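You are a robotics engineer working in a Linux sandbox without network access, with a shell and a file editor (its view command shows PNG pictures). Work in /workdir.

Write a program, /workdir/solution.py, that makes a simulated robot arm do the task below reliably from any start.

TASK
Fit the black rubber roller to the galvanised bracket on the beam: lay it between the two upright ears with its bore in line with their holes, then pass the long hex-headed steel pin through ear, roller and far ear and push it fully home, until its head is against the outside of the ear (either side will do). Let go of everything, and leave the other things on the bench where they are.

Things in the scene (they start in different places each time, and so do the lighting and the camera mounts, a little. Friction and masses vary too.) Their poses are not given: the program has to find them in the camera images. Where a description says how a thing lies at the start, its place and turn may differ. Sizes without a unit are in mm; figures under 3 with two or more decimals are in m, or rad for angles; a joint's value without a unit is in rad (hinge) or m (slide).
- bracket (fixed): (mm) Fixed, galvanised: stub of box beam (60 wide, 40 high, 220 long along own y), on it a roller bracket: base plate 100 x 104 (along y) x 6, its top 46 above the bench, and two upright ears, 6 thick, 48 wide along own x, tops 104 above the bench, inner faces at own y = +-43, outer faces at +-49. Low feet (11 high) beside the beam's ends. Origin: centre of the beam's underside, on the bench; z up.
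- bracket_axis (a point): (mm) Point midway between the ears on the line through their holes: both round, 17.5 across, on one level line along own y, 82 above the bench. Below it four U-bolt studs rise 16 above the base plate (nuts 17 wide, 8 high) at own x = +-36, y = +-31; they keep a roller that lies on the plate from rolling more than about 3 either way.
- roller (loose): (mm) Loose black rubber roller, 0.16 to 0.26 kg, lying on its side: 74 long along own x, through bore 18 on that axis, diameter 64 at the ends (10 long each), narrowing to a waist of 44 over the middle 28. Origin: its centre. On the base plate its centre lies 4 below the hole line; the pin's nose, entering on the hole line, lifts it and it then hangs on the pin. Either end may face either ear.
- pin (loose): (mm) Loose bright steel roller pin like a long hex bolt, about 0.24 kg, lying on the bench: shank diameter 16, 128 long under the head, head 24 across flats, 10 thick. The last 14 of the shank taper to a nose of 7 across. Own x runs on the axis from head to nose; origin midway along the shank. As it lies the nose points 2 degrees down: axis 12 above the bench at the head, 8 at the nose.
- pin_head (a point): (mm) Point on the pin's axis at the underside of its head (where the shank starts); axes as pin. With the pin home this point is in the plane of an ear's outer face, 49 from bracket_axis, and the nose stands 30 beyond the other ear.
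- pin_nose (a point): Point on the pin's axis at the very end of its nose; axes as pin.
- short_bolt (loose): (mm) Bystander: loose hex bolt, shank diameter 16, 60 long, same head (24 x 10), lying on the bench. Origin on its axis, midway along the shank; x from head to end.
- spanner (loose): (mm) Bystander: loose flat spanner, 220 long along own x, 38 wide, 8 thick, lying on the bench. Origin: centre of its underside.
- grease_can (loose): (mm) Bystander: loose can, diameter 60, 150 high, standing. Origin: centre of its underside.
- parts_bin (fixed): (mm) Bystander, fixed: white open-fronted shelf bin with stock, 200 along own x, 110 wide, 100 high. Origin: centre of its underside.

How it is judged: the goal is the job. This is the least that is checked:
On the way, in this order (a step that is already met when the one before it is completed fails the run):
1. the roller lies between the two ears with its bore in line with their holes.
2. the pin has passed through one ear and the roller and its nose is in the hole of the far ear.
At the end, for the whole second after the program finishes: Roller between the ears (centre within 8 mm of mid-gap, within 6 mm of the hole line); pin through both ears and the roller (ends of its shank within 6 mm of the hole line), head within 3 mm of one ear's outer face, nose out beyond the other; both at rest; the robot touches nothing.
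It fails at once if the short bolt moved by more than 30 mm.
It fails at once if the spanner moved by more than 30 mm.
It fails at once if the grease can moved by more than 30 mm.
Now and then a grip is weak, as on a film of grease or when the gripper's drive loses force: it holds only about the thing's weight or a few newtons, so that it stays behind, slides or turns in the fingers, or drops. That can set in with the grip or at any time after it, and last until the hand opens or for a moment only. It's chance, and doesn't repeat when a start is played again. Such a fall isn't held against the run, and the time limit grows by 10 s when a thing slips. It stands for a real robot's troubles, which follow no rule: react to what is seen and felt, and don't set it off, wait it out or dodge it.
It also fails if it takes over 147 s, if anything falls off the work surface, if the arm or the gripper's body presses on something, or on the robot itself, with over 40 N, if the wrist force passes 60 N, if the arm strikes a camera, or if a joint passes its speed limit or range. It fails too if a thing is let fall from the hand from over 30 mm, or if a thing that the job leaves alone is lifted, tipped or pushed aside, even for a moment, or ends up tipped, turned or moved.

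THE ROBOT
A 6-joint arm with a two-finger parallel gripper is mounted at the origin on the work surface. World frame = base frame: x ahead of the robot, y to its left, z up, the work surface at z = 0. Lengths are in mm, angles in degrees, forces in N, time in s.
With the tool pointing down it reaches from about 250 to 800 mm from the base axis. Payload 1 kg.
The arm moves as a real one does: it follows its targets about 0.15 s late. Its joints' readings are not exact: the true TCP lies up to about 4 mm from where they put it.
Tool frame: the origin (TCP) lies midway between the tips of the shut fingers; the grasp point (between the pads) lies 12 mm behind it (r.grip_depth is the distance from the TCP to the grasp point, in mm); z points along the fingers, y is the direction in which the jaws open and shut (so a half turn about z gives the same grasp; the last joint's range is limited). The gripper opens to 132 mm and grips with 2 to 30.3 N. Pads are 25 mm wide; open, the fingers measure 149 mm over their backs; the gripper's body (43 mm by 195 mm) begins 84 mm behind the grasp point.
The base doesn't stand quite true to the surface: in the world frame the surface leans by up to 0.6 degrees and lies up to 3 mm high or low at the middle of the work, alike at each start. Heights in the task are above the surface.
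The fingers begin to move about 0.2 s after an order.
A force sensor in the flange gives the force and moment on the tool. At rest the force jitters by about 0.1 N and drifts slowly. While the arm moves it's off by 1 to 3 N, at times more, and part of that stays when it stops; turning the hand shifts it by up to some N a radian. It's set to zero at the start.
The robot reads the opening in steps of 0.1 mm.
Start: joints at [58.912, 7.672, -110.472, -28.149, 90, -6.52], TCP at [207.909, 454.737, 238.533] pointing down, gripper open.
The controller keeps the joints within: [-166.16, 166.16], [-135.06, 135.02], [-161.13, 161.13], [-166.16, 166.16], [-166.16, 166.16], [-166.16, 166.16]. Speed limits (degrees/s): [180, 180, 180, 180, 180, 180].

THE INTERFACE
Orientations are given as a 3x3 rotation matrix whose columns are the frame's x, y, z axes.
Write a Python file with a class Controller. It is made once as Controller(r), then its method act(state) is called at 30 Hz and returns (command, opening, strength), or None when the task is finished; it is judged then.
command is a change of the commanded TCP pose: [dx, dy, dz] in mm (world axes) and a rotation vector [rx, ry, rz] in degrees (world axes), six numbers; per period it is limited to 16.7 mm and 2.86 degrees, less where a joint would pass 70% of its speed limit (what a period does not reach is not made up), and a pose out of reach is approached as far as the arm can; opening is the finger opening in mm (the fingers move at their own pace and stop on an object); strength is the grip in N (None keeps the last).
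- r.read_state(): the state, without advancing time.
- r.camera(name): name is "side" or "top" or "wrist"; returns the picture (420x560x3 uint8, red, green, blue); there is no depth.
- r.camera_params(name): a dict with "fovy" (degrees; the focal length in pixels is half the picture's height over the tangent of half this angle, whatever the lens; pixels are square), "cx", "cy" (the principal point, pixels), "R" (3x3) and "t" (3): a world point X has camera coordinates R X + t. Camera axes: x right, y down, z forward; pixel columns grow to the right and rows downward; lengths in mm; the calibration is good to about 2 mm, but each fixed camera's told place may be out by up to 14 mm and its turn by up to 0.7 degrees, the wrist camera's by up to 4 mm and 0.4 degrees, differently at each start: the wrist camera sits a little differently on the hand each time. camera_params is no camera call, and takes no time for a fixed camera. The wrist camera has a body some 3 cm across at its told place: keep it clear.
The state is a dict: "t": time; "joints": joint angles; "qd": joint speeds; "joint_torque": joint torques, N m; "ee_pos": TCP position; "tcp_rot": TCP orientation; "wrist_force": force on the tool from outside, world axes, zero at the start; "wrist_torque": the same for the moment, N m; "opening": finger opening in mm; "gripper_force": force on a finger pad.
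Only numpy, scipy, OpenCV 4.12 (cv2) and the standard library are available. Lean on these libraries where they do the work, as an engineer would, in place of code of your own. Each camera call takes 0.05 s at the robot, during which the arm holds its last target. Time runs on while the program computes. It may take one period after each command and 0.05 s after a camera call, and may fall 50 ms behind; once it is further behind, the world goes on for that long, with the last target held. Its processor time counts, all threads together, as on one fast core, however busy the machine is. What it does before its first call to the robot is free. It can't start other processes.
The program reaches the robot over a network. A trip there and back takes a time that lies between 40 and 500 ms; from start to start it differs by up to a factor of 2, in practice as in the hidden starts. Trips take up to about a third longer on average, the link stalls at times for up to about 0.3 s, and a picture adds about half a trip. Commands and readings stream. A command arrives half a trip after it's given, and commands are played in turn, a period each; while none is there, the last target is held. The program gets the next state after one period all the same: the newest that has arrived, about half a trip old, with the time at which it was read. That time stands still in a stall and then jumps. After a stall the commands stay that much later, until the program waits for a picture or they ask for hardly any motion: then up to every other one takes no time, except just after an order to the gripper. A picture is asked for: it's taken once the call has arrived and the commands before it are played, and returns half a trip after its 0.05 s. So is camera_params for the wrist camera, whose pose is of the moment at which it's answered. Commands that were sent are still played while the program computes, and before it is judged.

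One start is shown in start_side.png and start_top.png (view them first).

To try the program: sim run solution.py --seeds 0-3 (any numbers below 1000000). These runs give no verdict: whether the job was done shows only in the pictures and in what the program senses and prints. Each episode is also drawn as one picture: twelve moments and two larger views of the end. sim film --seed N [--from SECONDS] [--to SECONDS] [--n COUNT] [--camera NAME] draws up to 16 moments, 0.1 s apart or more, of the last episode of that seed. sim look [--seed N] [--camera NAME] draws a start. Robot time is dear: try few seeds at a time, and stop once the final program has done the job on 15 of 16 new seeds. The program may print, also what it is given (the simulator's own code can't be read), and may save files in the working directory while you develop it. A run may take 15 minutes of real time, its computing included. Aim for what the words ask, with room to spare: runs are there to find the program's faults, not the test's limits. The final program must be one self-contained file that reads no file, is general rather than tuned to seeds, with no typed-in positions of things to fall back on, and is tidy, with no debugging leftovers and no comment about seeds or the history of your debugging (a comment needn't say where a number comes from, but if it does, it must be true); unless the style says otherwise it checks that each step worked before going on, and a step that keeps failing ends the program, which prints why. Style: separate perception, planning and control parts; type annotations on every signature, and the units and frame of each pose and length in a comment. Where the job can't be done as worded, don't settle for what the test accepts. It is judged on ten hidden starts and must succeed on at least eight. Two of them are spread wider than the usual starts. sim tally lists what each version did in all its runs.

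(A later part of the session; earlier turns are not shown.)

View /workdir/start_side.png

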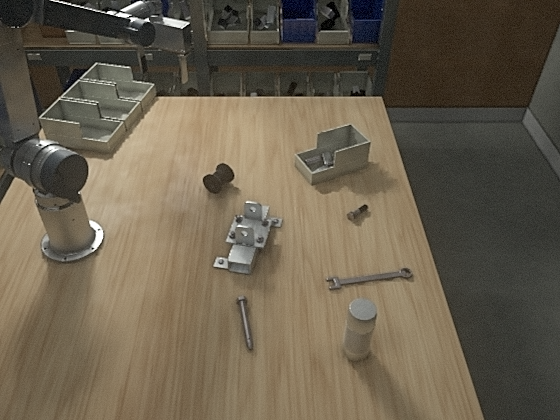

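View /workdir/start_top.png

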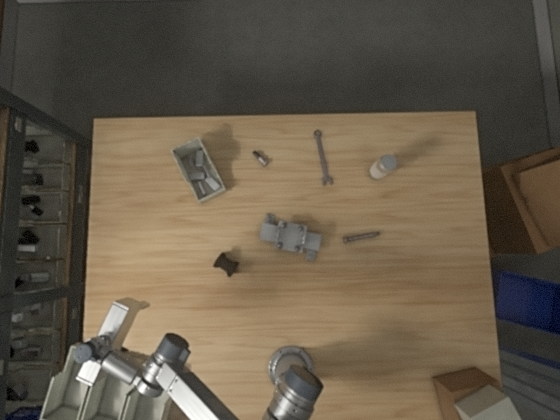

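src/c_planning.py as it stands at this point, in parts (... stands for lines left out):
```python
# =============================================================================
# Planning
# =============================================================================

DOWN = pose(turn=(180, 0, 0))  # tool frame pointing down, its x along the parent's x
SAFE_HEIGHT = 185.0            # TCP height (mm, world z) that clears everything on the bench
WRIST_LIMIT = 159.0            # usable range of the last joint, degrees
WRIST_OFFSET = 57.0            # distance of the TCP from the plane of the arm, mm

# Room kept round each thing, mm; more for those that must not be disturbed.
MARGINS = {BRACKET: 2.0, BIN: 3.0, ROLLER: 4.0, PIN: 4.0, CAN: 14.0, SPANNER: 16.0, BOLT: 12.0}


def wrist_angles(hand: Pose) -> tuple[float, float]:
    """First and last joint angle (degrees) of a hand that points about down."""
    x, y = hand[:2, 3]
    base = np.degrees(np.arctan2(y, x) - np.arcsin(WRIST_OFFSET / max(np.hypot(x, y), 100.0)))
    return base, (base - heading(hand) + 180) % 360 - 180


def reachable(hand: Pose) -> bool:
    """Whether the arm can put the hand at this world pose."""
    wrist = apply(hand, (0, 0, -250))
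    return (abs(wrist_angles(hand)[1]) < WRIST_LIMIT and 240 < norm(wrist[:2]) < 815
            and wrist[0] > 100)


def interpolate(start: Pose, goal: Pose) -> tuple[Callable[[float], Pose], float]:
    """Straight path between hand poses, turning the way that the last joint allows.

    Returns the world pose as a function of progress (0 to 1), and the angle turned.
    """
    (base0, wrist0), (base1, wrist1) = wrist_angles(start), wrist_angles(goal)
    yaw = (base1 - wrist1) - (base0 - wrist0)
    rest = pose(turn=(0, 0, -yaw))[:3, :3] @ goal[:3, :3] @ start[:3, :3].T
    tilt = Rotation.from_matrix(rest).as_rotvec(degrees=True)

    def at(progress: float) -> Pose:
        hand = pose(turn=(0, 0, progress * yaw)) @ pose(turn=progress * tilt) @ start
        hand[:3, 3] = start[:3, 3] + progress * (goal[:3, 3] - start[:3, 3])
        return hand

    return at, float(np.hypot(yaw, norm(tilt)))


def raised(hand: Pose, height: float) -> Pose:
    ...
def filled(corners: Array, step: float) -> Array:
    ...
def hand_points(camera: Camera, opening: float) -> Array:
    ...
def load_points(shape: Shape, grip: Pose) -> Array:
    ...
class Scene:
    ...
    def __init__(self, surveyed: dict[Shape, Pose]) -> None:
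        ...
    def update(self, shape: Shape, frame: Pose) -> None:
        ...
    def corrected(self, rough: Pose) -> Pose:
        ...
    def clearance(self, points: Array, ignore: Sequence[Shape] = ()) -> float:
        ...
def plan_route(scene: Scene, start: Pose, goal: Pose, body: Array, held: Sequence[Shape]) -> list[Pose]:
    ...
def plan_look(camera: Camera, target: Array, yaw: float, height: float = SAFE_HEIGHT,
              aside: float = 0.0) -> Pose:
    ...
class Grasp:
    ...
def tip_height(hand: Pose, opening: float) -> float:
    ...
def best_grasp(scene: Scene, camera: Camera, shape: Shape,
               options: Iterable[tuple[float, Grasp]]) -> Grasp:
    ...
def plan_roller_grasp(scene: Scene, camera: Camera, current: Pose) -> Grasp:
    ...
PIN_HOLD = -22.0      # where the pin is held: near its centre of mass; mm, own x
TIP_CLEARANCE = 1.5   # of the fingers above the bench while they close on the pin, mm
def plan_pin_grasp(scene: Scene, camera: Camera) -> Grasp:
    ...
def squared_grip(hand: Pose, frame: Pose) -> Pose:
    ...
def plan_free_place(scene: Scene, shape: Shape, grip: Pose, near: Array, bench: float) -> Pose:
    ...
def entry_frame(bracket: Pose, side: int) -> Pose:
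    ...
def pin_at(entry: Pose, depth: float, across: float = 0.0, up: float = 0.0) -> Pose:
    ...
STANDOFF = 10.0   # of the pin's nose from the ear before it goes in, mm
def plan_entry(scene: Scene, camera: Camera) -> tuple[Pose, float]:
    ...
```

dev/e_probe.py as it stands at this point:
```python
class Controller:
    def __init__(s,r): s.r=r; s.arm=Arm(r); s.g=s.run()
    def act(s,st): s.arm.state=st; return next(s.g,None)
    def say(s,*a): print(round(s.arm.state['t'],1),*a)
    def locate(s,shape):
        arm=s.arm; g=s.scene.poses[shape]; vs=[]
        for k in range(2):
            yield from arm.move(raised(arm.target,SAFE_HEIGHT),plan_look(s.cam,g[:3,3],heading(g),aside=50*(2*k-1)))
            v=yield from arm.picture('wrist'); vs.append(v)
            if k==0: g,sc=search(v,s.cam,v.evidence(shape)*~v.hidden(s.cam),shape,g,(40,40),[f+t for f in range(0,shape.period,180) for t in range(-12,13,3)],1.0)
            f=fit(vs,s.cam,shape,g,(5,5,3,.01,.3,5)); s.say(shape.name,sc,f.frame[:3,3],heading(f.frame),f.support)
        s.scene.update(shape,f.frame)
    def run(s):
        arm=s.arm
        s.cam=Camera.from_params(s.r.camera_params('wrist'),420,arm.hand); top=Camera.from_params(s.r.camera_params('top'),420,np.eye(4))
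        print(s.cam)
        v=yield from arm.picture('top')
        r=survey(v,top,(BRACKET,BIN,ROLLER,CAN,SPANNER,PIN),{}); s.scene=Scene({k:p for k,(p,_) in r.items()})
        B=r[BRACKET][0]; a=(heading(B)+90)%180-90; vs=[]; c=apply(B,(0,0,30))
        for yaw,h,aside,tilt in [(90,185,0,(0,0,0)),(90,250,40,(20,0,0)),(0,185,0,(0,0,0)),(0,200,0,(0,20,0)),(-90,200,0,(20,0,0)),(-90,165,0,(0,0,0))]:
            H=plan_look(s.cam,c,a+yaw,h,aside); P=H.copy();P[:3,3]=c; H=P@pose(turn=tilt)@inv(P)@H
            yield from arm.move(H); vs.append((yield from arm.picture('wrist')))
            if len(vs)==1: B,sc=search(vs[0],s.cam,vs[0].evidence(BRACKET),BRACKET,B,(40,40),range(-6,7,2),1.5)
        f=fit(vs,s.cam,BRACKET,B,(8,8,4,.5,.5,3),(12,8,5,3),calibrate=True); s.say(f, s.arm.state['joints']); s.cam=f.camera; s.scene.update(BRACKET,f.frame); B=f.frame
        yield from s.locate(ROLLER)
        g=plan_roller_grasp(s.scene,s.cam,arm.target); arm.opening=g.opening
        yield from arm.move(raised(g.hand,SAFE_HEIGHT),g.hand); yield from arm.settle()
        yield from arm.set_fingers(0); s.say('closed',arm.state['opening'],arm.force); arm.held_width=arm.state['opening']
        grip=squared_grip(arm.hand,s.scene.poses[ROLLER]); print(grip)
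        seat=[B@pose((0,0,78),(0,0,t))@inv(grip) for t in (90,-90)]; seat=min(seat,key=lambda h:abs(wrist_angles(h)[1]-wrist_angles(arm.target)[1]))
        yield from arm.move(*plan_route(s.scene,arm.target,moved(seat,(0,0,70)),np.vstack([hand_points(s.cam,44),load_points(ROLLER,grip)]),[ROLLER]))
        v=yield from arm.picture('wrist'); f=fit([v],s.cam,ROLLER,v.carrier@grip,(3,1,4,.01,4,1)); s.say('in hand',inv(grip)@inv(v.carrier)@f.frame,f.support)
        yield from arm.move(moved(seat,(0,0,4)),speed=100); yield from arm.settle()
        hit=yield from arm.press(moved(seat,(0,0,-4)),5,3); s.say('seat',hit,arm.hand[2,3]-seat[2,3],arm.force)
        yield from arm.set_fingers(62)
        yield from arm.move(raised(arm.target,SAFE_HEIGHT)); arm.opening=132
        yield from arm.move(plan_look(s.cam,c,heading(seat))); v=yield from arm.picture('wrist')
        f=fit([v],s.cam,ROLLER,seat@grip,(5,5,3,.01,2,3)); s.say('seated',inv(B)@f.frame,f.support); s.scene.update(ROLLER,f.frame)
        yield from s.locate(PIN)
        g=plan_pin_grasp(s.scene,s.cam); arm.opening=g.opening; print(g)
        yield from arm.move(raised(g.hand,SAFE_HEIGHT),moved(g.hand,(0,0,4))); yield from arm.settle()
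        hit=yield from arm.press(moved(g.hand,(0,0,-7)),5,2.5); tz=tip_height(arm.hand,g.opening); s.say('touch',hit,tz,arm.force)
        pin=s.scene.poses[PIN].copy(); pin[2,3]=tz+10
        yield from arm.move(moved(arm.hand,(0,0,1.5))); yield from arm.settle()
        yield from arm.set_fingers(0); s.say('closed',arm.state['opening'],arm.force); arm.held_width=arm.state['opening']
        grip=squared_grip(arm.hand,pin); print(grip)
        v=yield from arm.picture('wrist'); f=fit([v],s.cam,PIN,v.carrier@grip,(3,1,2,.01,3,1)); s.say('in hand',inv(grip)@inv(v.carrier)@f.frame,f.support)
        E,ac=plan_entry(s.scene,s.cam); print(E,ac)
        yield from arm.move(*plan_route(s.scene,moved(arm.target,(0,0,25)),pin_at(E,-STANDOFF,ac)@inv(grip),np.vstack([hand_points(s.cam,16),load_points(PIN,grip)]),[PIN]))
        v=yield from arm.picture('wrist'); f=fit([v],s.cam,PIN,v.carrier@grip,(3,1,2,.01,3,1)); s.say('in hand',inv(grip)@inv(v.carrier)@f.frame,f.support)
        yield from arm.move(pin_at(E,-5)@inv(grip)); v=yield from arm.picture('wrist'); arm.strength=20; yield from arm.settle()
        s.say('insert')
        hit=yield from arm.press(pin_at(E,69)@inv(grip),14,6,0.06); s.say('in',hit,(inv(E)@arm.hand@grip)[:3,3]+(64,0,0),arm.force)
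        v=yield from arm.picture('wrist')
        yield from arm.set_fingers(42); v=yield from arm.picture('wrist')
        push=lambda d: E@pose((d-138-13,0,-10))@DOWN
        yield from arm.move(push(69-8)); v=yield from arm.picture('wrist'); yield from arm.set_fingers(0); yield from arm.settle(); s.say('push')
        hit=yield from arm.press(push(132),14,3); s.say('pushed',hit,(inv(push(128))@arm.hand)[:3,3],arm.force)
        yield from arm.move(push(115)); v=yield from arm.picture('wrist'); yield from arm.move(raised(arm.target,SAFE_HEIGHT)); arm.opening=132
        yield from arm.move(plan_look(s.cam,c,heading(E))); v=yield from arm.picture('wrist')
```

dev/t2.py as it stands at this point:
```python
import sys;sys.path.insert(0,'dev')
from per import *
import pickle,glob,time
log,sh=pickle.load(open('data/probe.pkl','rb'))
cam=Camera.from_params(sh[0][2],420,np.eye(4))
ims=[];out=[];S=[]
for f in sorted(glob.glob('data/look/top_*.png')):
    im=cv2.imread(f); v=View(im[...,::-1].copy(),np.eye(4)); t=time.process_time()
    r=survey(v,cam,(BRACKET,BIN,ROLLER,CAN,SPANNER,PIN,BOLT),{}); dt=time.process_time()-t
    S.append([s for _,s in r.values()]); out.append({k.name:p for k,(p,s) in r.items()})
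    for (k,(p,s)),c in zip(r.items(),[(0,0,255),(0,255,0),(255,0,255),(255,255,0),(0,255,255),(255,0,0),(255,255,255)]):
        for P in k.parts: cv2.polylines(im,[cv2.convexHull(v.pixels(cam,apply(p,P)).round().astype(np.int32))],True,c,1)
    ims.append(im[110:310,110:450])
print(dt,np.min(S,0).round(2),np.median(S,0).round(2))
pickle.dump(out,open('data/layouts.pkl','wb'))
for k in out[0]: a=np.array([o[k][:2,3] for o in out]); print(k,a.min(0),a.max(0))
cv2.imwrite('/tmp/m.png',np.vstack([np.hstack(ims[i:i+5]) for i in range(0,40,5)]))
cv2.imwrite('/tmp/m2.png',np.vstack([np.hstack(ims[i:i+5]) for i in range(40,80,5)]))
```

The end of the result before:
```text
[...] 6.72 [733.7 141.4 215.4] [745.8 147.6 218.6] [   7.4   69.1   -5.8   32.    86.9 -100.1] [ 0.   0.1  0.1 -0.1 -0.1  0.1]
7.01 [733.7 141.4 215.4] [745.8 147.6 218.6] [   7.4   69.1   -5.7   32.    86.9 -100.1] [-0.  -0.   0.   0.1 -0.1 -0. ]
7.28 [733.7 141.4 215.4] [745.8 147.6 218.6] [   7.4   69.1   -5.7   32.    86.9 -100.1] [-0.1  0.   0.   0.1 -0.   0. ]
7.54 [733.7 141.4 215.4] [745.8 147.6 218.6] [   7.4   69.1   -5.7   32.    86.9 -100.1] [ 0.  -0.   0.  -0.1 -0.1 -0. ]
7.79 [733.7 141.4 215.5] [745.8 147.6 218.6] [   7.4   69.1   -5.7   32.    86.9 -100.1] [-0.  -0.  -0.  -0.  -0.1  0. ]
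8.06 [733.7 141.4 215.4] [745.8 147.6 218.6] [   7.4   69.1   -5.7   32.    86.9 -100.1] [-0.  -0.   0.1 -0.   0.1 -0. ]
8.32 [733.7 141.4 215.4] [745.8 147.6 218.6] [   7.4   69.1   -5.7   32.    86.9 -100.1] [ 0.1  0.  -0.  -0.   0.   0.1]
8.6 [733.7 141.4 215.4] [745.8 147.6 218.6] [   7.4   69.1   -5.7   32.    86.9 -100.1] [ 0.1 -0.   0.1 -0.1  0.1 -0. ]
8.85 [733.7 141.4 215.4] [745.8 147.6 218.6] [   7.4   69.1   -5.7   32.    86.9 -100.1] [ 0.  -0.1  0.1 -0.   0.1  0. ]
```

```bash
cd /workdir; python3 - <<'E'
import pickle,numpy as np,glob
from scipy.optimize import least_squares
log=pickle.load(open('data/probe.pkl','rb'))[0]+pickle.load(open(sorted(glob.glob('data/run_*'))[-1],'rb'))['log']
q=np.radians([s['joints'] for s,_ in log]);p=np.array([s['ee_pos'] for s,_ in log]);z=np.array([s['tcp_rot'][:,2] for s,_ in log])
b=q[:,1]-q[:,2];c=b+q[:,3]
def f(x):
    w=p-x[5]*z; r=w[:,0]*np.cos(q[:,0])+w[:,1]*np.sin(q[:,0]); l=-w[:,0]*np.sin(q[:,0])+w[:,1]*np.cos(q[:,0])
    return np.r_[x[0]*np.sin(q[:,1])+x[1]*np.sin(b)+x[2]*np.sin(c)+x[6]-r,x[0]*np.cos(q[:,1])+x[1]*np.cos(b)+x[2]*np.cos(c)+x[3]-w[:,2],l-x[4]]
o=least_squares(f,[400,400,100,200,57,200,0],loss='soft_l1');print(o.x.round(1),np.abs(o.fun).max())
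E
```

```text
[362.9 331.3 156.2 250.8  56.8 215.6  -0. ] 3.61524143954739e-11
```

```bash
cd /workdir; python3 - <<'E'
import re
s=open('src/c_planning.py').read()
s=s.replace('''WRIST_OFFSET = 57.0            # distance of the TCP from the plane of the arm, mm
''','''# The arm's dimensions, mm: shoulder above the base, wrist point beside the plane of
# the arm, link from the forearm to the wrist point, and wrist point to TCP.
SHOULDER_HEIGHT, WRIST_OFFSET, WRIST_LINK, TOOL_LENGTH = 250.8, 56.8, 156.2, 215.6
ELBOW_SPAN = (170.0, 675.0)    # usable distances from shoulder to end of forearm, mm
''')
s=s.replace('''    x, y = hand[:2, 3]
    base''','''    x, y, _ = apply(hand, (0, 0, -TOOL_LENGTH))
    base''')
a=s.index("    wrist = apply(hand, (0, 0, -250))");b=s.index("def interpolate")
s=s[:a]+'''    base, last = wrist_angles(hand)
    in_plane = pose((0, 0, -SHOULDER_HEIGHT), (0, 0, -base)) @ hand
    link = np.array([-in_plane[2, 2], in_plane[0, 2]])
    forearm_end = apply(in_plane, (0, 0, -TOOL_LENGTH))[::2] - WRIST_LINK * link / norm(link)
    return bool(abs(last) < WRIST_LIMIT and abs(base) < 80 and forearm_end[0] > 80
                and ELBOW_SPAN[0] < norm(forearm_end) < ELBOW_SPAN[1])


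'''+s[b:]
open('src/c_planning.py','w').write(s)
s=open('dev/e_probe.py').read()
s=s.replace("H=P@pose(turn=tilt)@inv(P)@H","H=[h for h in [P@pose(turn=k*np.array(tilt))@inv(P)@H for k in (1,-1,0)] if reachable(h)][0]")
open('dev/e_probe.py','w').write(s)
E
cat src/[a-d]*.py dev/e_probe.py dev/wrap.py > dev/probe2.py; sim run dev/probe2.py --seeds 1
```

```text
seed 1: ran (123.65 s, 0.88 s of it while the program computed)
  peaks (forces smoothed over 0.04 s; joint_speed as a share of its limit): {'wrist_N': 50.52, 'joint_speed': 0.55}
  printed:
    Camera(mount=array([[  -0.  ,   -0.96,   -0.27,   74.49],
           [   1.  ,   -0.  ,    0.  ,   -9.77],
           [  -0.  ,   -0.27,    0.96, -156.3 ],
           [   0.  ,    0.  ,    0.  ,    1.  ]]), focal=np.float64(386.7706516907411), centre=array([279.18, 202.18]), radial=0.0)
    16.3 Fit(frame=array([[  0.95,  -0.31,   0.01, 642.81],
           [  0.31,   0.95,  -0.  ,  78.39],
           [ -0.01,   0.01,   1.  ,  -5.88],
           [  0.  ,   0.  ,   0.  ,   1.  ]]), camera=Camera(mount=array([[  -0.  ,   -0.96,   -0.26,   72.95],
           [   1.  ,   -0.  ,   -0.  ,   -6.56],
           [   0.  ,   -0.26,    0.96, -151.83],
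           [   0.  ,    0.  ,    0.  ,    1.  ]]), focal=np.float64(386.7706516907411), centre=array([279.18, 202.18]), radial=np.float64(-0.04211795879707323)), support=0.8692982456140351) [  3.61  32.26 -90.18 -32.35  90.01  75.57]
    20.1 roller 0.7887751460075378 [ 476.9  -451.75   23.34] 26.855810175207512 0.9625
    21.7 roller 0.7887751460075378 [ 477.16 -450.84   26.28] 26.931595639117145 0.98125
    24.9 closed 43.056 [-0.52 -0.23  0.5 ]
    [[  1.     0.    -0.    -0.09]
     [ -0.    -1.    -0.    -0.  ]
     [ -0.     0.    -1.   -16.07]
     [  0.     0.     0.     1.  ]]
    30.2 in hand [[ 1.   -0.   -0.02 -3.16]
     [ 0.    1.   -0.   -0.85]
     [ 0.02 -0.    1.    0.96]
     [ 0.    0.    0.    1.  ]] 0.9565217391304348
    33.6 seat False -3.8097557374748945 [ 0.11 -0.12  0.26]
    36.3 seated [[ 0.   -1.    0.    0.34]
     [ 1.    0.    0.01 -3.8 ]
     [-0.01 -0.    1.   75.22]
     [ 0.    0.    0.    1.  ]] 0.3541666666666667
    38.5 pin 0.6323016285896301 [488.33 354.23   2.3 ] 137.46372394381632 0.6493506493506493
    40.9 pin 0.6323016285896301 [488.87 354.04   1.78] 137.51729503303022 0.7870967741935484
    Grasp(hand=array([[ -0.74,   0.68,   0.  , 505.09],
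           [  0.68,   0.74,   0.  , 339.18],
           [  0.  ,   0.  ,  -1.  ,  -6.72],
           [  0.  ,   0.  ,   0.  ,   1.  ]]), opening=30.0, usable=np.True_)
    44.6 touch True -5.564863468601295 [-4.85 -2.96  8.23]
    45.6 closed 15.318 [ 14.01   7.18 -20.28]
    [[ 1.    0.    0.03 22.04]
     [ 0.   -1.   -0.   -0.  ]
     [ 0.03  0.   -1.   -9.94]
     [ 0.    0.    0.    1.  ]]
    46.4 in hand [[ 1.   -0.01 -0.   -2.31]
     [ 0.01  1.   -0.   -0.54]
     [ 0.   -0.    1.   -2.39]
     [ 0.    0.    0.    1.  ]] 0.5274725274725275
    [[ -0.31  -0.95   0.01 659.04]
     [  0.95  -0.31  -0.    31.49]
     [  0.01   0.01   1.    75.74]
     [  0.     0.     0.     1.  ]] -60.0
    51.9 in hand [[ 1.    0.    0.   -2.05]
     [-0.    1.   -0.   -0.61]
     [-0.   -0.    1.   -3.4 ]
     [ 0.    0.    0.    1.  ]] 0.8131868131868132
    53.5 insert
    61.4 in False [68.1   0.21  1.84] [ 0.01 -5.89  7.74]
    66.1 push
    118.5 pushed True [-0.18 -0.23 -0.51] [ 7.68 -8.91 -1.34]
    saved data/run_213846516.pkl
seed 1 drawn, picture: /workdir/pics/film_3_1.png
1 run
```

View /workdir/pics/film_3_1.png

```bash
cd /workdir; cat > dev/lg.py <<'E'
import pickle,numpy as np,glob,sys
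np.set_printoptions(precision=1,suppress=True,linewidth=170)
f=sys.argv[1]; f=sorted(glob.glob('data/run_*'))[int(f)] if len(f)<4 else f
d=pickle.load(open(f,'rb')); t0,t1,k=map(float,sys.argv[2:5])
p=np.zeros(3)
for i,(s,c) in enumerate(d['log']):
    if c: p+=c[0][:3]
    if t0<=s['t']<=t1 and i%k==0:
        R=s['tcp_rot']*[1,-1,-1]
        if 'o' not in dir(): o=s['ee_pos'];p=np.zeros(3);F=s['wrist_force'];M=s['wrist_torque']
        print(round(s['t'],2),(s['ee_pos']-o)@R,p@R,'F',(s['wrist_force']-F)@R,'M',1000*(s['wrist_torque']-M)@R,round(s['opening'],1),round(s['gripper_force'],1))
E
cat > dev/shots.py <<'E'
import pickle,numpy as np,glob,sys,cv2
f=sys.argv[1]; f=sorted(glob.glob('data/run_*'))[int(f)] if len(f)<4 else f
d=pickle.load(open(f,'rb')); S=d['shots'][int(sys.argv[2]):int(sys.argv[3])]
ims=[cv2.putText(im[...,::-1].copy(),'%.1f'%s['t'],(5,20),0,.6,(0,255,255)) for n,im,s in S]
while len(ims)%3: ims.append(ims[0]*0)
cv2.imwrite('/tmp/m.png',np.vstack([np.hstack(ims[i:i+3]) for i in range(0,len(ims),3)]))
E
python3 dev/lg.py -1 43 46.5 3; echo; python3 dev/lg.py -1 53.3 62 6; echo; python3 dev/lg.py -1 66 120 25; python3 dev/shots.py -1 9 21
```

View /tmp/m.png

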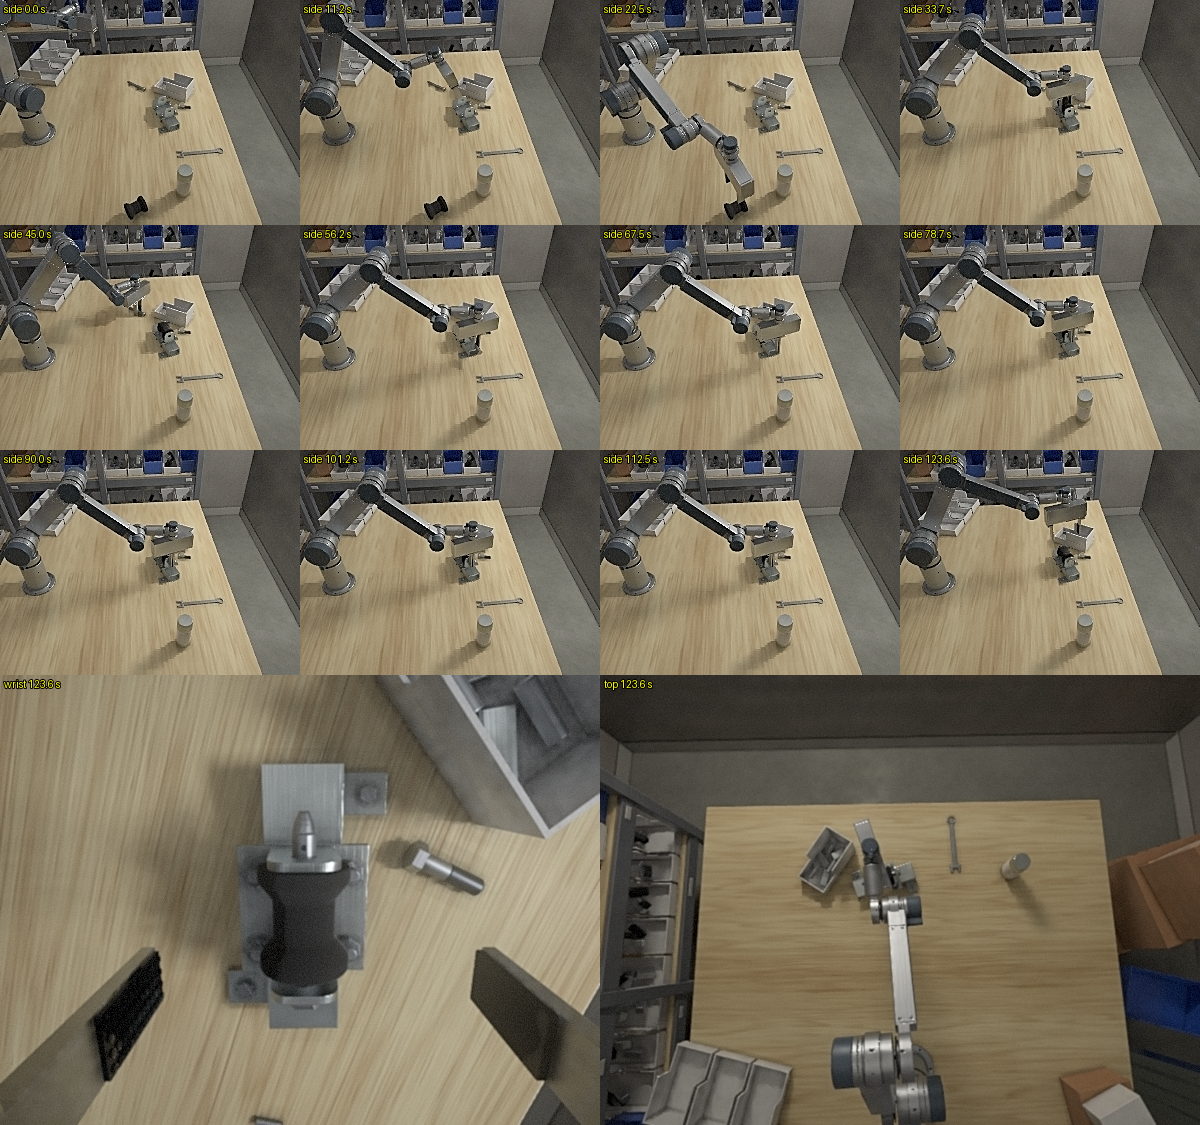

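```text
43.02 [0. 0. 0.] [0. 0. 0.] F [0. 0. 0.] M [0. 0. 0.] 29.9 0.0
43.1 [-0.1  0.2 -2.8] [0. 0. 0.] F [ 0.6 -0.4  0. ] M [-8.4  0.3 -2.2] 29.9 0.0
43.24 [-0.8 -0.5 -2.9] [0. 0. 0.] F [ 0.6 -0.4  0.3] M [-1.3  3.2  4.5] 29.9 0.0
43.29 [-1.  -0.8 -2.8] [0. 0. 0.] F [ 0.8 -0.6  0.3] M [-0.6  5.3  3.2] 29.9 0.0
43.38 [-1.2 -1.  -2.9] [0. 0. 0.] F [ 0.5 -0.4  0.4] M [-3.3 -0.6  4.9] 29.9 0.0
43.53 [-1.3 -1.  -3.5] [-0.   0.  -0.4] F [ 0.6 -0.6  0.2] M [ 1.3  8.  -9. ] 29.9 0.0
43.63 [-1.3 -1.  -3.6] [-0.   0.  -0.9] F [ 0.1 -0.7  0.4] M [-4.7 11.8 -8.9] 29.9 0.0
43.73 [-1.3 -1.  -3.7] [-0.   0.  -1.5] F [ 0.2 -0.8  0.1] M [-1.5 11.8 -7.6] 29.9 0.0
43.82 [-1.3 -1.  -3.7] [-0.  0. -2.] F [ 0.1 -0.8  0. ] M [-5.6 14.3 -4. ] 29.9 0.0
43.94 [-1.3 -1.  -3.8] [-0.   0.  -2.6] F [ 0.2 -0.6  0.4] M [-3.2  9.  -2. ] 29.9 0.0
43.96 [-1.3 -1.1 -3.9] [-0.  0. -3.] F [ 0.2 -0.8  0.4] M [-7.2  8.3 -7. ] 29.9 0.0
44.05 [-1.3 -1.  -4.3] [-0.1  0.  -3.4] F [ 0.3 -0.6  0.5] M [-8.5 10.1  3.2] 29.9 0.0
44.23 [-1.3 -1.  -5.4] [-0.1  0.  -4. ] F [ 0.3 -0.5  0.3] M [-4.3  7.9 -4.4] 29.9 0.0
44.29 [-1.3 -1.  -5.7] [-0.1  0.  -4.5] F [ 0.5 -0.6 -0. ] M [-4.4  9.3 -5.8] 29.9 0.0
44.38 [-1.4 -1.  -6.1] [-0.1  0.  -5.1] F [ 0.4 -0.7  0.3] M [-10.6  10.4   1.5] 29.9 0.0
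44.51 [-1.4 -1.1 -6.6] [-0.1  0.  -5.6] F [1.7 3.4 6.9] M [ 951.9 -300.3  -28.4] 30.1 3.2
44.6 [-1.4 -1.1 -6.6] [-0.1 -0.1 -2.1] F [ 2.8  6.5 10.6] M [1645.  -517.9  -59.4] 30.1 5.1
44.7 [-1.4 -1.1 -6.7] [-0.1 -0.1 -1.7] F [ 4.2 10.6 15.6] M [2507.8 -801.   -99.4] 30.1 7.7
44.83 [-1.4 -1.2 -6.7] [-0.1 -0.1 -1.7] F [ 6.4 16.2 23.1] M [ 3751.5 -1184.1  -146.3] 30.2 11.4
44.93 [-1.4 -1.2 -6.7] [-0.1 -0.1 -1.7] F [ 7.1 19.  26.8] M [ 4368.8 -1379.7  -169.1] 30.2 13.2
45.02 [-1.4 -1.3 -6.7] [-0.1 -0.1 -1.7] F [ 7.2 18.8 26.8] M [ 4333.7 -1379.8  -165. ] 30.2 13.1
45.12 [-1.4 -1.2 -6.7] [-0.1 -0.1 -1.7] F [ 6.1 15.3 23.7] M [ 3608.6 -1157.1  -142.7] 30.2 11.6
45.21 [-1.4 -1.2 -6.7] [-0.1 -0.1 -1.7] F [ 5.2 13.3 21.6] M [3125.8 -994.3 -119.7] 30.2 10.6
45.33 [-1.4 -1.2 -6.7] [-0.1 -0.1 -1.7] F [ 4.9 12.6 20.9] M [2963.9 -943.3 -117. ] 30.2 10.3
45.39 [-1.7 -0.3 -6.7] [-0.1 -0.1 -1.7] F [-1.1  3.   5.3] M [836.4  60.6  -3.9] 22.1 2.5
45.47 [-1.5 -0.7 -6.6] [-0.1 -0.1 -1.7] F [-0.  -0.9 -0.4] M [-2.  14.1  0.8] 15.3 30.0
45.63 [-1.5 -0.7 -6.6] [-0.1 -0.1 -1.7] F [-0.1 -1.  -0.7] M [-1.1 44.6 -9.5] 15.3 30.0
45.73 [-1.5 -0.7 -6.6] [-0.1 -0.1 -1.7] F [-0.3 -0.8 -0.7] M [-3.  32.  -0.7] 15.3 30.0
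45.83 [-1.5 -0.7 -6.6] [-0.1 -0.1 -1.7] F [-0.2 -0.9 -0.6] M [ 8.9 60.3 -3.8] 15.3 30.0
46.49 [-1.4 -0.7 -6.5] [-0.1 -0.1 -0.3] F [ 0.4 -0.8 -2. ] M [-3.4  5.2 -7.5] 15.3 30.0

53.48 [0. 0. 0.] [0. 0. 0.] F [0. 0. 0.] M [0. 0. 0.] 15.3 30.0
53.67 [-0.1  0.   0.3] [ 2.2 -0.  -0.1] F [-0.1  0.1  0.1] M [3.  2.9 0.7] 15.3 30.0
53.94 [-0.1  0.   0.3] [ 4.8 -0.  -0.1] F [-0.2  0.1 -0.1] M [ 1.9 -2.1 -1.1] 15.5 20.0
54.13 [0.1 0.3 0.4] [ 6.1 -0.  -0.1] F [-0.1  0.1 -0. ] M [-3.8 -7.1  0.2] 15.5 20.0
54.32 [0.5 1.1 0.4] [ 6.5  0.  -0.2] F [-0.3 -0.2  0.1] M [ 3.1 -5.5 -4.1] 15.5 20.0
54.53 [3.7 0.8 0.3] [ 9.   0.  -0.2] F [-0.6  0.1 -0.1] M [ 4.5 -5.3 -6.5] 15.5 20.0
54.74 [5.8 0.2 0.3] [11.7 -0.  -0.3] F [-1.  -0.4 -0. ] M [ -7.6   7.4 -10.1] 15.5 20.0
54.89 [7.3 0.2 0.2] [13.3 -0.  -0.3] F [-1.  -0.1 -0.1] M [-3.8  4.8 -5.2] 15.5 20.0
55.15 [10.5 -0.1  0.6] [15.5 -0.  -0.4] F [-1.1  0.2  1.4] M [47.5 50.1 20.9] 15.5 20.0
55.34 [12.3 -0.1  0.5] [18.1 -0.  -0.4] F [-1.4  0.3  2.3] M [104.1 -15.2  34.5] 15.5 20.0
55.54 [13.9 -0.1  0.5] [19.9 -0.  -0.4] F [-1.6  0.7  3.1] M [135.6   3.6  51.9] 15.5 20.0
55.72 [15.9 -0.   0.4] [21.9 -0.  -0.5] F [-1.9  0.7  3.2] M [159.    4.5  46.7] 15.5 20.0
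55.91 [18.1 -0.   0.2] [24.1 -0.  -0.5] F [-1.5  0.8  3.1] M [128.7  31.8  50.6] 15.5 20.0
56.12 [20.4  0.  -0.1] [26.4 -0.1 -0.6] F [-1.   0.6  3.6] M [ 152.9 -132.7   54.5] 15.5 20.0
56.33 [22.4  0.  -0.1] [28.5 -0.  -0.6] F [-1.1  0.9  3.8] M [ 162.5 -129.1   55.6] 15.5 20.0
56.51 [24.  0. -0.] [30.  -0.  -0.6] F [-2.5  0.8  3.5] M [177.7  72.6  51. ] 15.5 20.0
56.75 [26.7  0.1 -0.1] [32.4 -0.  -0.6] F [-2.3  0.7  4. ] M [186.7  36.8  57.6] 15.5 20.0
56.95 [29.   0.  -0.1] [35.  -0.  -0.7] F [-2.   1.2  4.6] M [192.6  43.   65.1] 15.5 20.0
57.14 [30.7  0.  -0.1] [36.8 -0.  -0.7] F [-2.2  1.4  4.2] M [215.3  63.9  70.3] 15.5 20.0
57.34 [33.3  0.  -0.2] [39.1 -0.  -0.7] F [-1.9  0.7  4.2] M [207.7  50.6  53.5] 15.5 20.0
57.54 [35.6 -0.  -0.2] [41.6 -0.  -0.7] F [-1.6  1.   4.9] M [213.8  38.9  57.1] 15.5 20.0
57.74 [37.4  0.  -0.2] [43.5 -0.  -0.7] F [-1.8  0.5  5.1] M [219.5  58.   52.7] 15.5 20.0
57.92 [39.7 -0.  -0.2] [45.7 -0.  -0.8] F [-1.6  1.1  5.2] M [243.3  66.3  60.8] 15.5 20.0
58.12 [41.8 -0.  -0.2] [47.8 -0.  -0.8] F [-2.3  1.7  5.8] M [256.6  81.4  60.8] 15.5 20.0
58.32 [43.9 -0.  -0.2] [49.9 -0.  -0.8] F [-1.9  1.3  5.2] M [264.5  96.7  59.7] 15.5 20.0
58.52 [46.7 -0.  -0.2] [52.2  0.  -0.8] F [-2.3  1.6  5.8] M [291.6 116.9  57.1] 15.5 20.0
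58.75 [48.9 -0.  -0.2] [54.7  0.  -0.8] F [-2.8  1.3  6.2] M [288.1 134.4  55.8] 15.5 20.0
58.94 [50.7 -0.  -0.2] [56.7  0.  -0.8] F [-2.5  1.3  6.6] M [298.6 155.8  56.3] 15.5 20.0
59.13 [53.2 -0.  -0.2] [59.   0.  -0.8] F [-2.9  1.6  7. ] M [321.7 187.2  51.7] 15.5 20.0
59.34 [55.5 -0.  -0.2] [60.7  0.  -0.8] F [-3.1  1.9  7.5] M [335.9 237.6  55.8] 15.5 20.0
59.53 [56.8  0.  -0.1] [62.8  0.1 -0.7] F [-4.1  1.6  7.8] M [359.2 405.6  50.4] 15.5 20.0
59.74 [58.4  0.1  0.1] [64.5  0.1 -0.7] F [-4.5  1.7  7.5] M [344.9 611.7  50.8] 15.5 20.0
59.94 [60.3  0.1  0.3] [66.3  0.2 -0.6] F [-5.9  1.8  7.4] M [370.8 789.8  49.8] 15.5 20.0
60.08 [61.4  0.1  0.3] [67.4  0.2 -0.6] F [-5.6  2.5  7.4] M [372.1 878.   55.1] 15.5 20.0
60.35 [63.5  0.2  0.4] [69.3  0.2 -0.5] F [-6.5  1.8  7.5] M [ 355.6 1011.    49.5] 15.5 20.0
60.52 [65.   0.2  0.5] [71.1  0.3 -0.5] F [-6.8  2.4  7.6] M [ 353.6 1073.    40.9] 15.5 20.0
60.73 [66.3  0.2  0.6] [72.3  0.3 -0.5] F [-6.3  1.9  7.5] M [ 314.5 1048.    38.3] 15.5 20.0
60.95 [68.8  0.2  0.5] [73.9  0.3 -0.4] F [-5.4  1.7  7.4] M [296.6 919.3  18.5] 15.5 20.0
61.14 [70.2  0.2  0.5] [73.9  0.3 -0.4] F [-5.1  1.8  7.5] M [291.3 884.1  22.3] 15.5 20.0
61.29 [71.5  0.2  0.5] [73.9  0.3 -0.3] F [-5.2  1.6  7.6] M [242.7 848.3   8.8] 15.5 20.0
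61.55 [73.1  0.1  0.4] [73.9  0.2 -0.3] F [-5.2  1.7  7.7] M [244.2 833.1  15.3] 15.5 20.0
61.73 [73.2  0.1  0.4] [73.9  0.2 -0.3] F [-4.8  1.3  7.7] M [162.  766.1   1.6] 15.5 20.0

66.44 [0. 0. 0.] [0. 0. 0.] F [0. 0. 0.] M [0. 0. 0.] 0.4 0.0
67.29 [ 2.9  0.3 -1.5] [ 3.  0. -0.] F [-0.6  0.1  0.3] M [ 1.7 -6.8 -7. ] 0.4 0.0
68.08 [ 7.  -0.   0.2] [ 7.7  0.1 -0.1] F [-1.  -0.3  0.2] M [ -2.6   5.4 -12.3] 0.4 0.0
68.94 [11.4  0.2  0.2] [12.2  0.1 -0.1] F [-2.3  0.3 -0.7] M [  7.5 231.6  -5.2] 0.4 0.6
69.76 [16.3  0.1  0.1] [17.1  0.1 -0.1] F [-2.2  0.2 -0.3] M [  8.3 205.6   0. ] 0.4 0.5
70.6 [21.2  0.   0.1] [21.9  0.1 -0.2] F [-2.3  0.  -0.6] M [ 11.2 200.2  -4.7] 0.4 0.5
71.38 [25.7  0.1  0.1] [26.5  0.2 -0.2] F [-2.2  0.1 -0.5] M [  3.1 196.4  -6.8] 0.4 0.5
72.28 [31.   0.1  0. ] [31.4  0.2 -0.3] F [-1.8  0.1  0.2] M [  5.4 184.6  -7.7] 0.4 0.5
73.11 [35.6  0.1 -0. ] [36.4  0.2 -0.3] F [-2.1  0.1  0.8] M [ -7.5 180.9 -11.3] 0.4 0.5
73.95 [40.1  0.5 -0.4] [40.9  0.3 -0.4] F [-4.2 -0.3 -2.6] M [-58.  613.3 -20.7] 0.4 1.5
74.79 [44.8  0.2 -0.2] [45.3  0.3 -0.4] F [-4.1  0.2 -2.5] M [  4.8 641.   -2.2] 0.4 1.5
75.62 [50.  -0.   0.1] [50.5  0.3 -0.5] F [-3.4 -0.1 -0.8] M [  5.  480.1   0.4] 0.4 1.2
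76.46 [54.7  0.1  0. ] [55.3  0.4 -0.5] F [-4.  -0.5 -0.3] M [-68.6 526.1   3.7] 0.4 1.4
77.28 [59.4  0.2 -0.1] [60.2  0.4 -0.5] F [-4.  -0.8  1.1] M [-167.   562.8   -9.6] 0.4 1.5
78.12 [64.   0.2 -0.1] [64.8  0.4 -0.6] F [-4.2 -1.   1.4] M [-254.5  569.2  -12.4] 0.4 1.6
78.96 [69.2  0.4 -0.4] [69.9  0.5 -0.6] F [-4.  -1.6  2.5] M [-301.2  552.2  -30.6] 0.4 1.5
79.78 [69.9  0.9  0.1] [70.7  0.7 -0.4] F [-10.9  -4.9  -1.2] M [-820.5 1816.6  -47.8] 0.4 4.9
80.63 [69.9  0.9  0.1] [70.7  0.7 -0.4] F [-11.   -4.9  -1.3] M [-823.  1819.9  -38.4] 0.4 4.9
81.46 [69.9  0.9  0.1] [70.7  0.7 -0.4] F [-11.   -4.8  -1.1] M [-826.5 1822.5  -40.2] 0.4 4.9
82.24 [69.9  0.9  0.1] [70.7  0.7 -0.4] F [-10.9  -4.8  -1. ] M [-819.3 1815.7  -41.6] 0.4 4.9
83.12 [69.9  0.9  0.1] [70.7  0.7 -0.4] F [-10.9  -4.8  -1.2] M [-820.8 1821.9  -40.1] 0.4 4.9
83.94 [69.9  0.9  0.1] [70.7  0.7 -0.4] F [-10.7  -5.1  -1.2] M [-824.3 1818.7  -43.5] 0.4 4.9
84.79 [69.9  0.9  0.1] [70.7  0.7 -0.4] F [-11.   -4.8  -1.1] M [-825.3 1825.7  -39.5] 0.4 4.9
85.62 [69.9  0.9  0.1] [70.7  0.7 -0.4] F [-10.9  -4.9  -1.2] M [-829.3 1819.   -44.3] 0.4 4.9
86.45 [69.9  0.9  0.1] [70.7  0.7 -0.4] F [-10.9  -4.8  -1.4] M [-824.3 1827.1  -37.7] 0.4 4.9
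87.25 [69.9  0.9  0.1] [70.7  0.7 -0.4] F [-10.8  -4.8  -1.4] M [-826.2 1820.4  -33. ] 0.4 4.9
88.12 [69.9  0.9  0.1] [70.7  0.7 -0.4] F [-10.6  -4.6  -1.1] M [-823.3 1823.5  -35. ] 0.4 4.9
88.96 [69.9  0.9  0.1] [70.7  0.7 -0.4] F [-10.8  -4.8  -1.3] M [-822.8 1823.2  -37.6] 0.4 4.9
89.78 [69.9  0.9  0.1] [70.7  0.7 -0.4] F [-10.9  -4.6  -1.2] M [-820.4 1820.2  -38.2] 0.4 4.9
90.6 [69.9  0.9  0.1] [70.7  0.7 -0.4] F [-11.   -4.7  -1.2] M [-820.7 1816.7  -41.2] 0.4 4.9
91.45 [69.9  1.   0.1] [70.7  0.7 -0.4] F [-10.8  -4.8  -1.2] M [-831.9 1825.4  -40.5] 0.4 4.9
92.27 [69.9  1.   0.1] [70.7  0.7 -0.4] F [-10.8  -4.8  -1.1] M [-829.1 1815.4  -32.4] 0.4 4.9
93.11 [69.9  0.9  0.1] [70.7  0.7 -0.4] F [-10.9  -4.9  -1.2] M [-822.4 1817.4  -37.5] 0.4 4.9
93.95 [69.9  0.9  0.1] [70.7  0.7 -0.4] F [-10.8  -4.7  -1.2] M [-826.5 1823.   -37.9] 0.4 4.9
94.8 [69.9  0.9  0.1] [70.7  0.7 -0.4] F [-10.7  -4.8  -1.1] M [-826.9 1818.6  -41.2] 0.4 4.9
95.6 [69.9  0.9  0.1] [70.7  0.7 -0.4] F [-10.9  -5.   -1.1] M [-817.3 1822.3  -40.2] 0.4 4.9
96.45 [69.9  0.9  0.1] [70.7  0.7 -0.4] F [-11.   -5.   -1.1] M [-819.9 1822.8  -39. ] 0.4 4.9
97.24 [69.9  0.9  0.1] [70.7  0.7 -0.4] F [-10.9  -4.8  -1.1] M [-825.4 1815.7  -43.2] 0.4 4.9
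98.12 [69.9  0.9  0.1] [70.7  0.7 -0.4] F [-10.9  -4.8  -1.2] M [-824.9 1823.1  -39.9] 0.4 4.9
98.94 [69.9  0.9  0.1] [70.7  0.7 -0.4] F [-10.9  -4.7  -1.1] M [-824.  1826.5  -42. ] 0.4 4.9
99.78 [69.9  0.9  0.1] [70.7  0.7 -0.4] F [-10.9  -4.8  -1.1] M [-829.4 1822.4  -37.4] 0.4 4.9
100.62 [69.9  0.9  0.1] [70.7  0.7 -0.4] F [-10.9  -4.6  -1.1] M [-822.4 1822.5  -44.4] 0.4 4.9
101.46 [69.9  0.9  0.1] [70.7  0.7 -0.4] F [-11.   -4.7  -1.3] M [-820.5 1826.   -35.2] 0.4 4.9
102.29 [69.9  0.9  0.1] [70.7  0.7 -0.4] F [-11.1  -4.6  -1.2] M [-823.1 1817.6  -44.2] 0.4 4.9
103.07 [69.9  0.9  0.1] [70.7  0.7 -0.4] F [-11.   -4.9  -1.1] M [-821.8 1824.4  -42.2] 0.4 4.9
103.97 [69.9  0.9  0.1] [70.7  0.7 -0.4] F [-11.   -4.8  -1. ] M [-825.2 1823.   -41.4] 0.4 4.9
104.78 [69.9  0.9  0.1] [70.7  0.7 -0.4] F [-10.9  -4.7  -1. ] M [-827.4 1825.2  -39.4] 0.4 4.9
105.62 [69.9  0.9  0.1] [70.7  0.7 -0.4] F [-10.9  -4.9  -1.2] M [-829.4 1820.6  -41.5] 0.4 4.9
106.44 [69.9  0.9  0.1] [70.7  0.7 -0.4] F [-11.   -4.8  -1.4] M [-819.7 1818.4  -42.3] 0.4 4.9
107.28 [69.9  0.9  0.1] [70.7  0.7 -0.4] F [-10.9  -4.7  -1.1] M [-823.5 1825.1  -37.2] 0.4 4.9
108.11 [69.9  0.9  0.1] [70.7  0.7 -0.4] F [-11.1  -4.8  -1.3] M [-821.1 1823.3  -42.7] 0.4 4.9
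108.97 [69.9  1.   0.1] [70.7  0.7 -0.4] F [-11.   -4.7  -1.1] M [-829.5 1821.2  -46.8] 0.4 4.9
109.78 [69.9  0.9  0. ] [70.7  0.7 -0.4] F [-11.   -4.8  -1.4] M [-822.1 1824.6  -39.7] 0.4 4.9
110.6 [69.9  0.9  0.1] [70.7  0.7 -0.4] F [-10.9  -4.8  -1.2] M [-828.1 1820.8  -40.7] 0.4 4.9
111.45 [69.9  0.9  0.1] [70.7  0.7 -0.4] F [-11.1  -4.6  -1.2] M [-821.4 1825.6  -38.7] 0.4 4.9
112.29 [69.9  0.9  0.1] [70.7  0.7 -0.4] F [-10.9  -4.8  -1.3] M [-818.8 1821.7  -34.2] 0.4 4.9
113.11 [69.9  0.9  0.1] [70.7  0.7 -0.4] F [-11.1  -4.6  -1. ] M [-824.2 1818.9  -37.3] 0.4 4.9
113.95 [69.9  0.9  0.1] [70.7  0.7 -0.4] F [-10.8  -4.8  -1.1] M [-819.2 1820.1  -35.6] 0.4 4.9
114.78 [69.9  0.9  0.1] [70.7  0.7 -0.4] F [-11.1  -4.7  -1.1] M [-826.5 1817.3  -38.6] 0.4 4.9
115.61 [69.9  0.9  0.1] [70.7  0.7 -0.4] F [-11.   -4.7  -1.1] M [-823.9 1820.   -42.2] 0.4 4.9
116.46 [69.9  0.9  0.1] [70.7  0.7 -0.4] F [-10.9  -4.6  -1.2] M [-826.5 1819.4  -40.6] 0.4 4.9
117.26 [69.9  0.9  0.1] [70.7  0.7 -0.4] F [-11.1  -4.6  -1.1] M [-826.3 1817.8  -34.6] 0.4 4.9
118.13 [69.9  0.9  0.1] [70.7  0.7 -0.4] F [-10.9  -4.8  -1.2] M [-822.5 1820.3  -35.6] 0.4 4.9
118.95 [69.9  0.9  0.1] [54.8  0.6 -0.5] F [-11.1  -4.8  -1.1] M [-821.9 1821.7  -44.9] 0.4 4.9
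```

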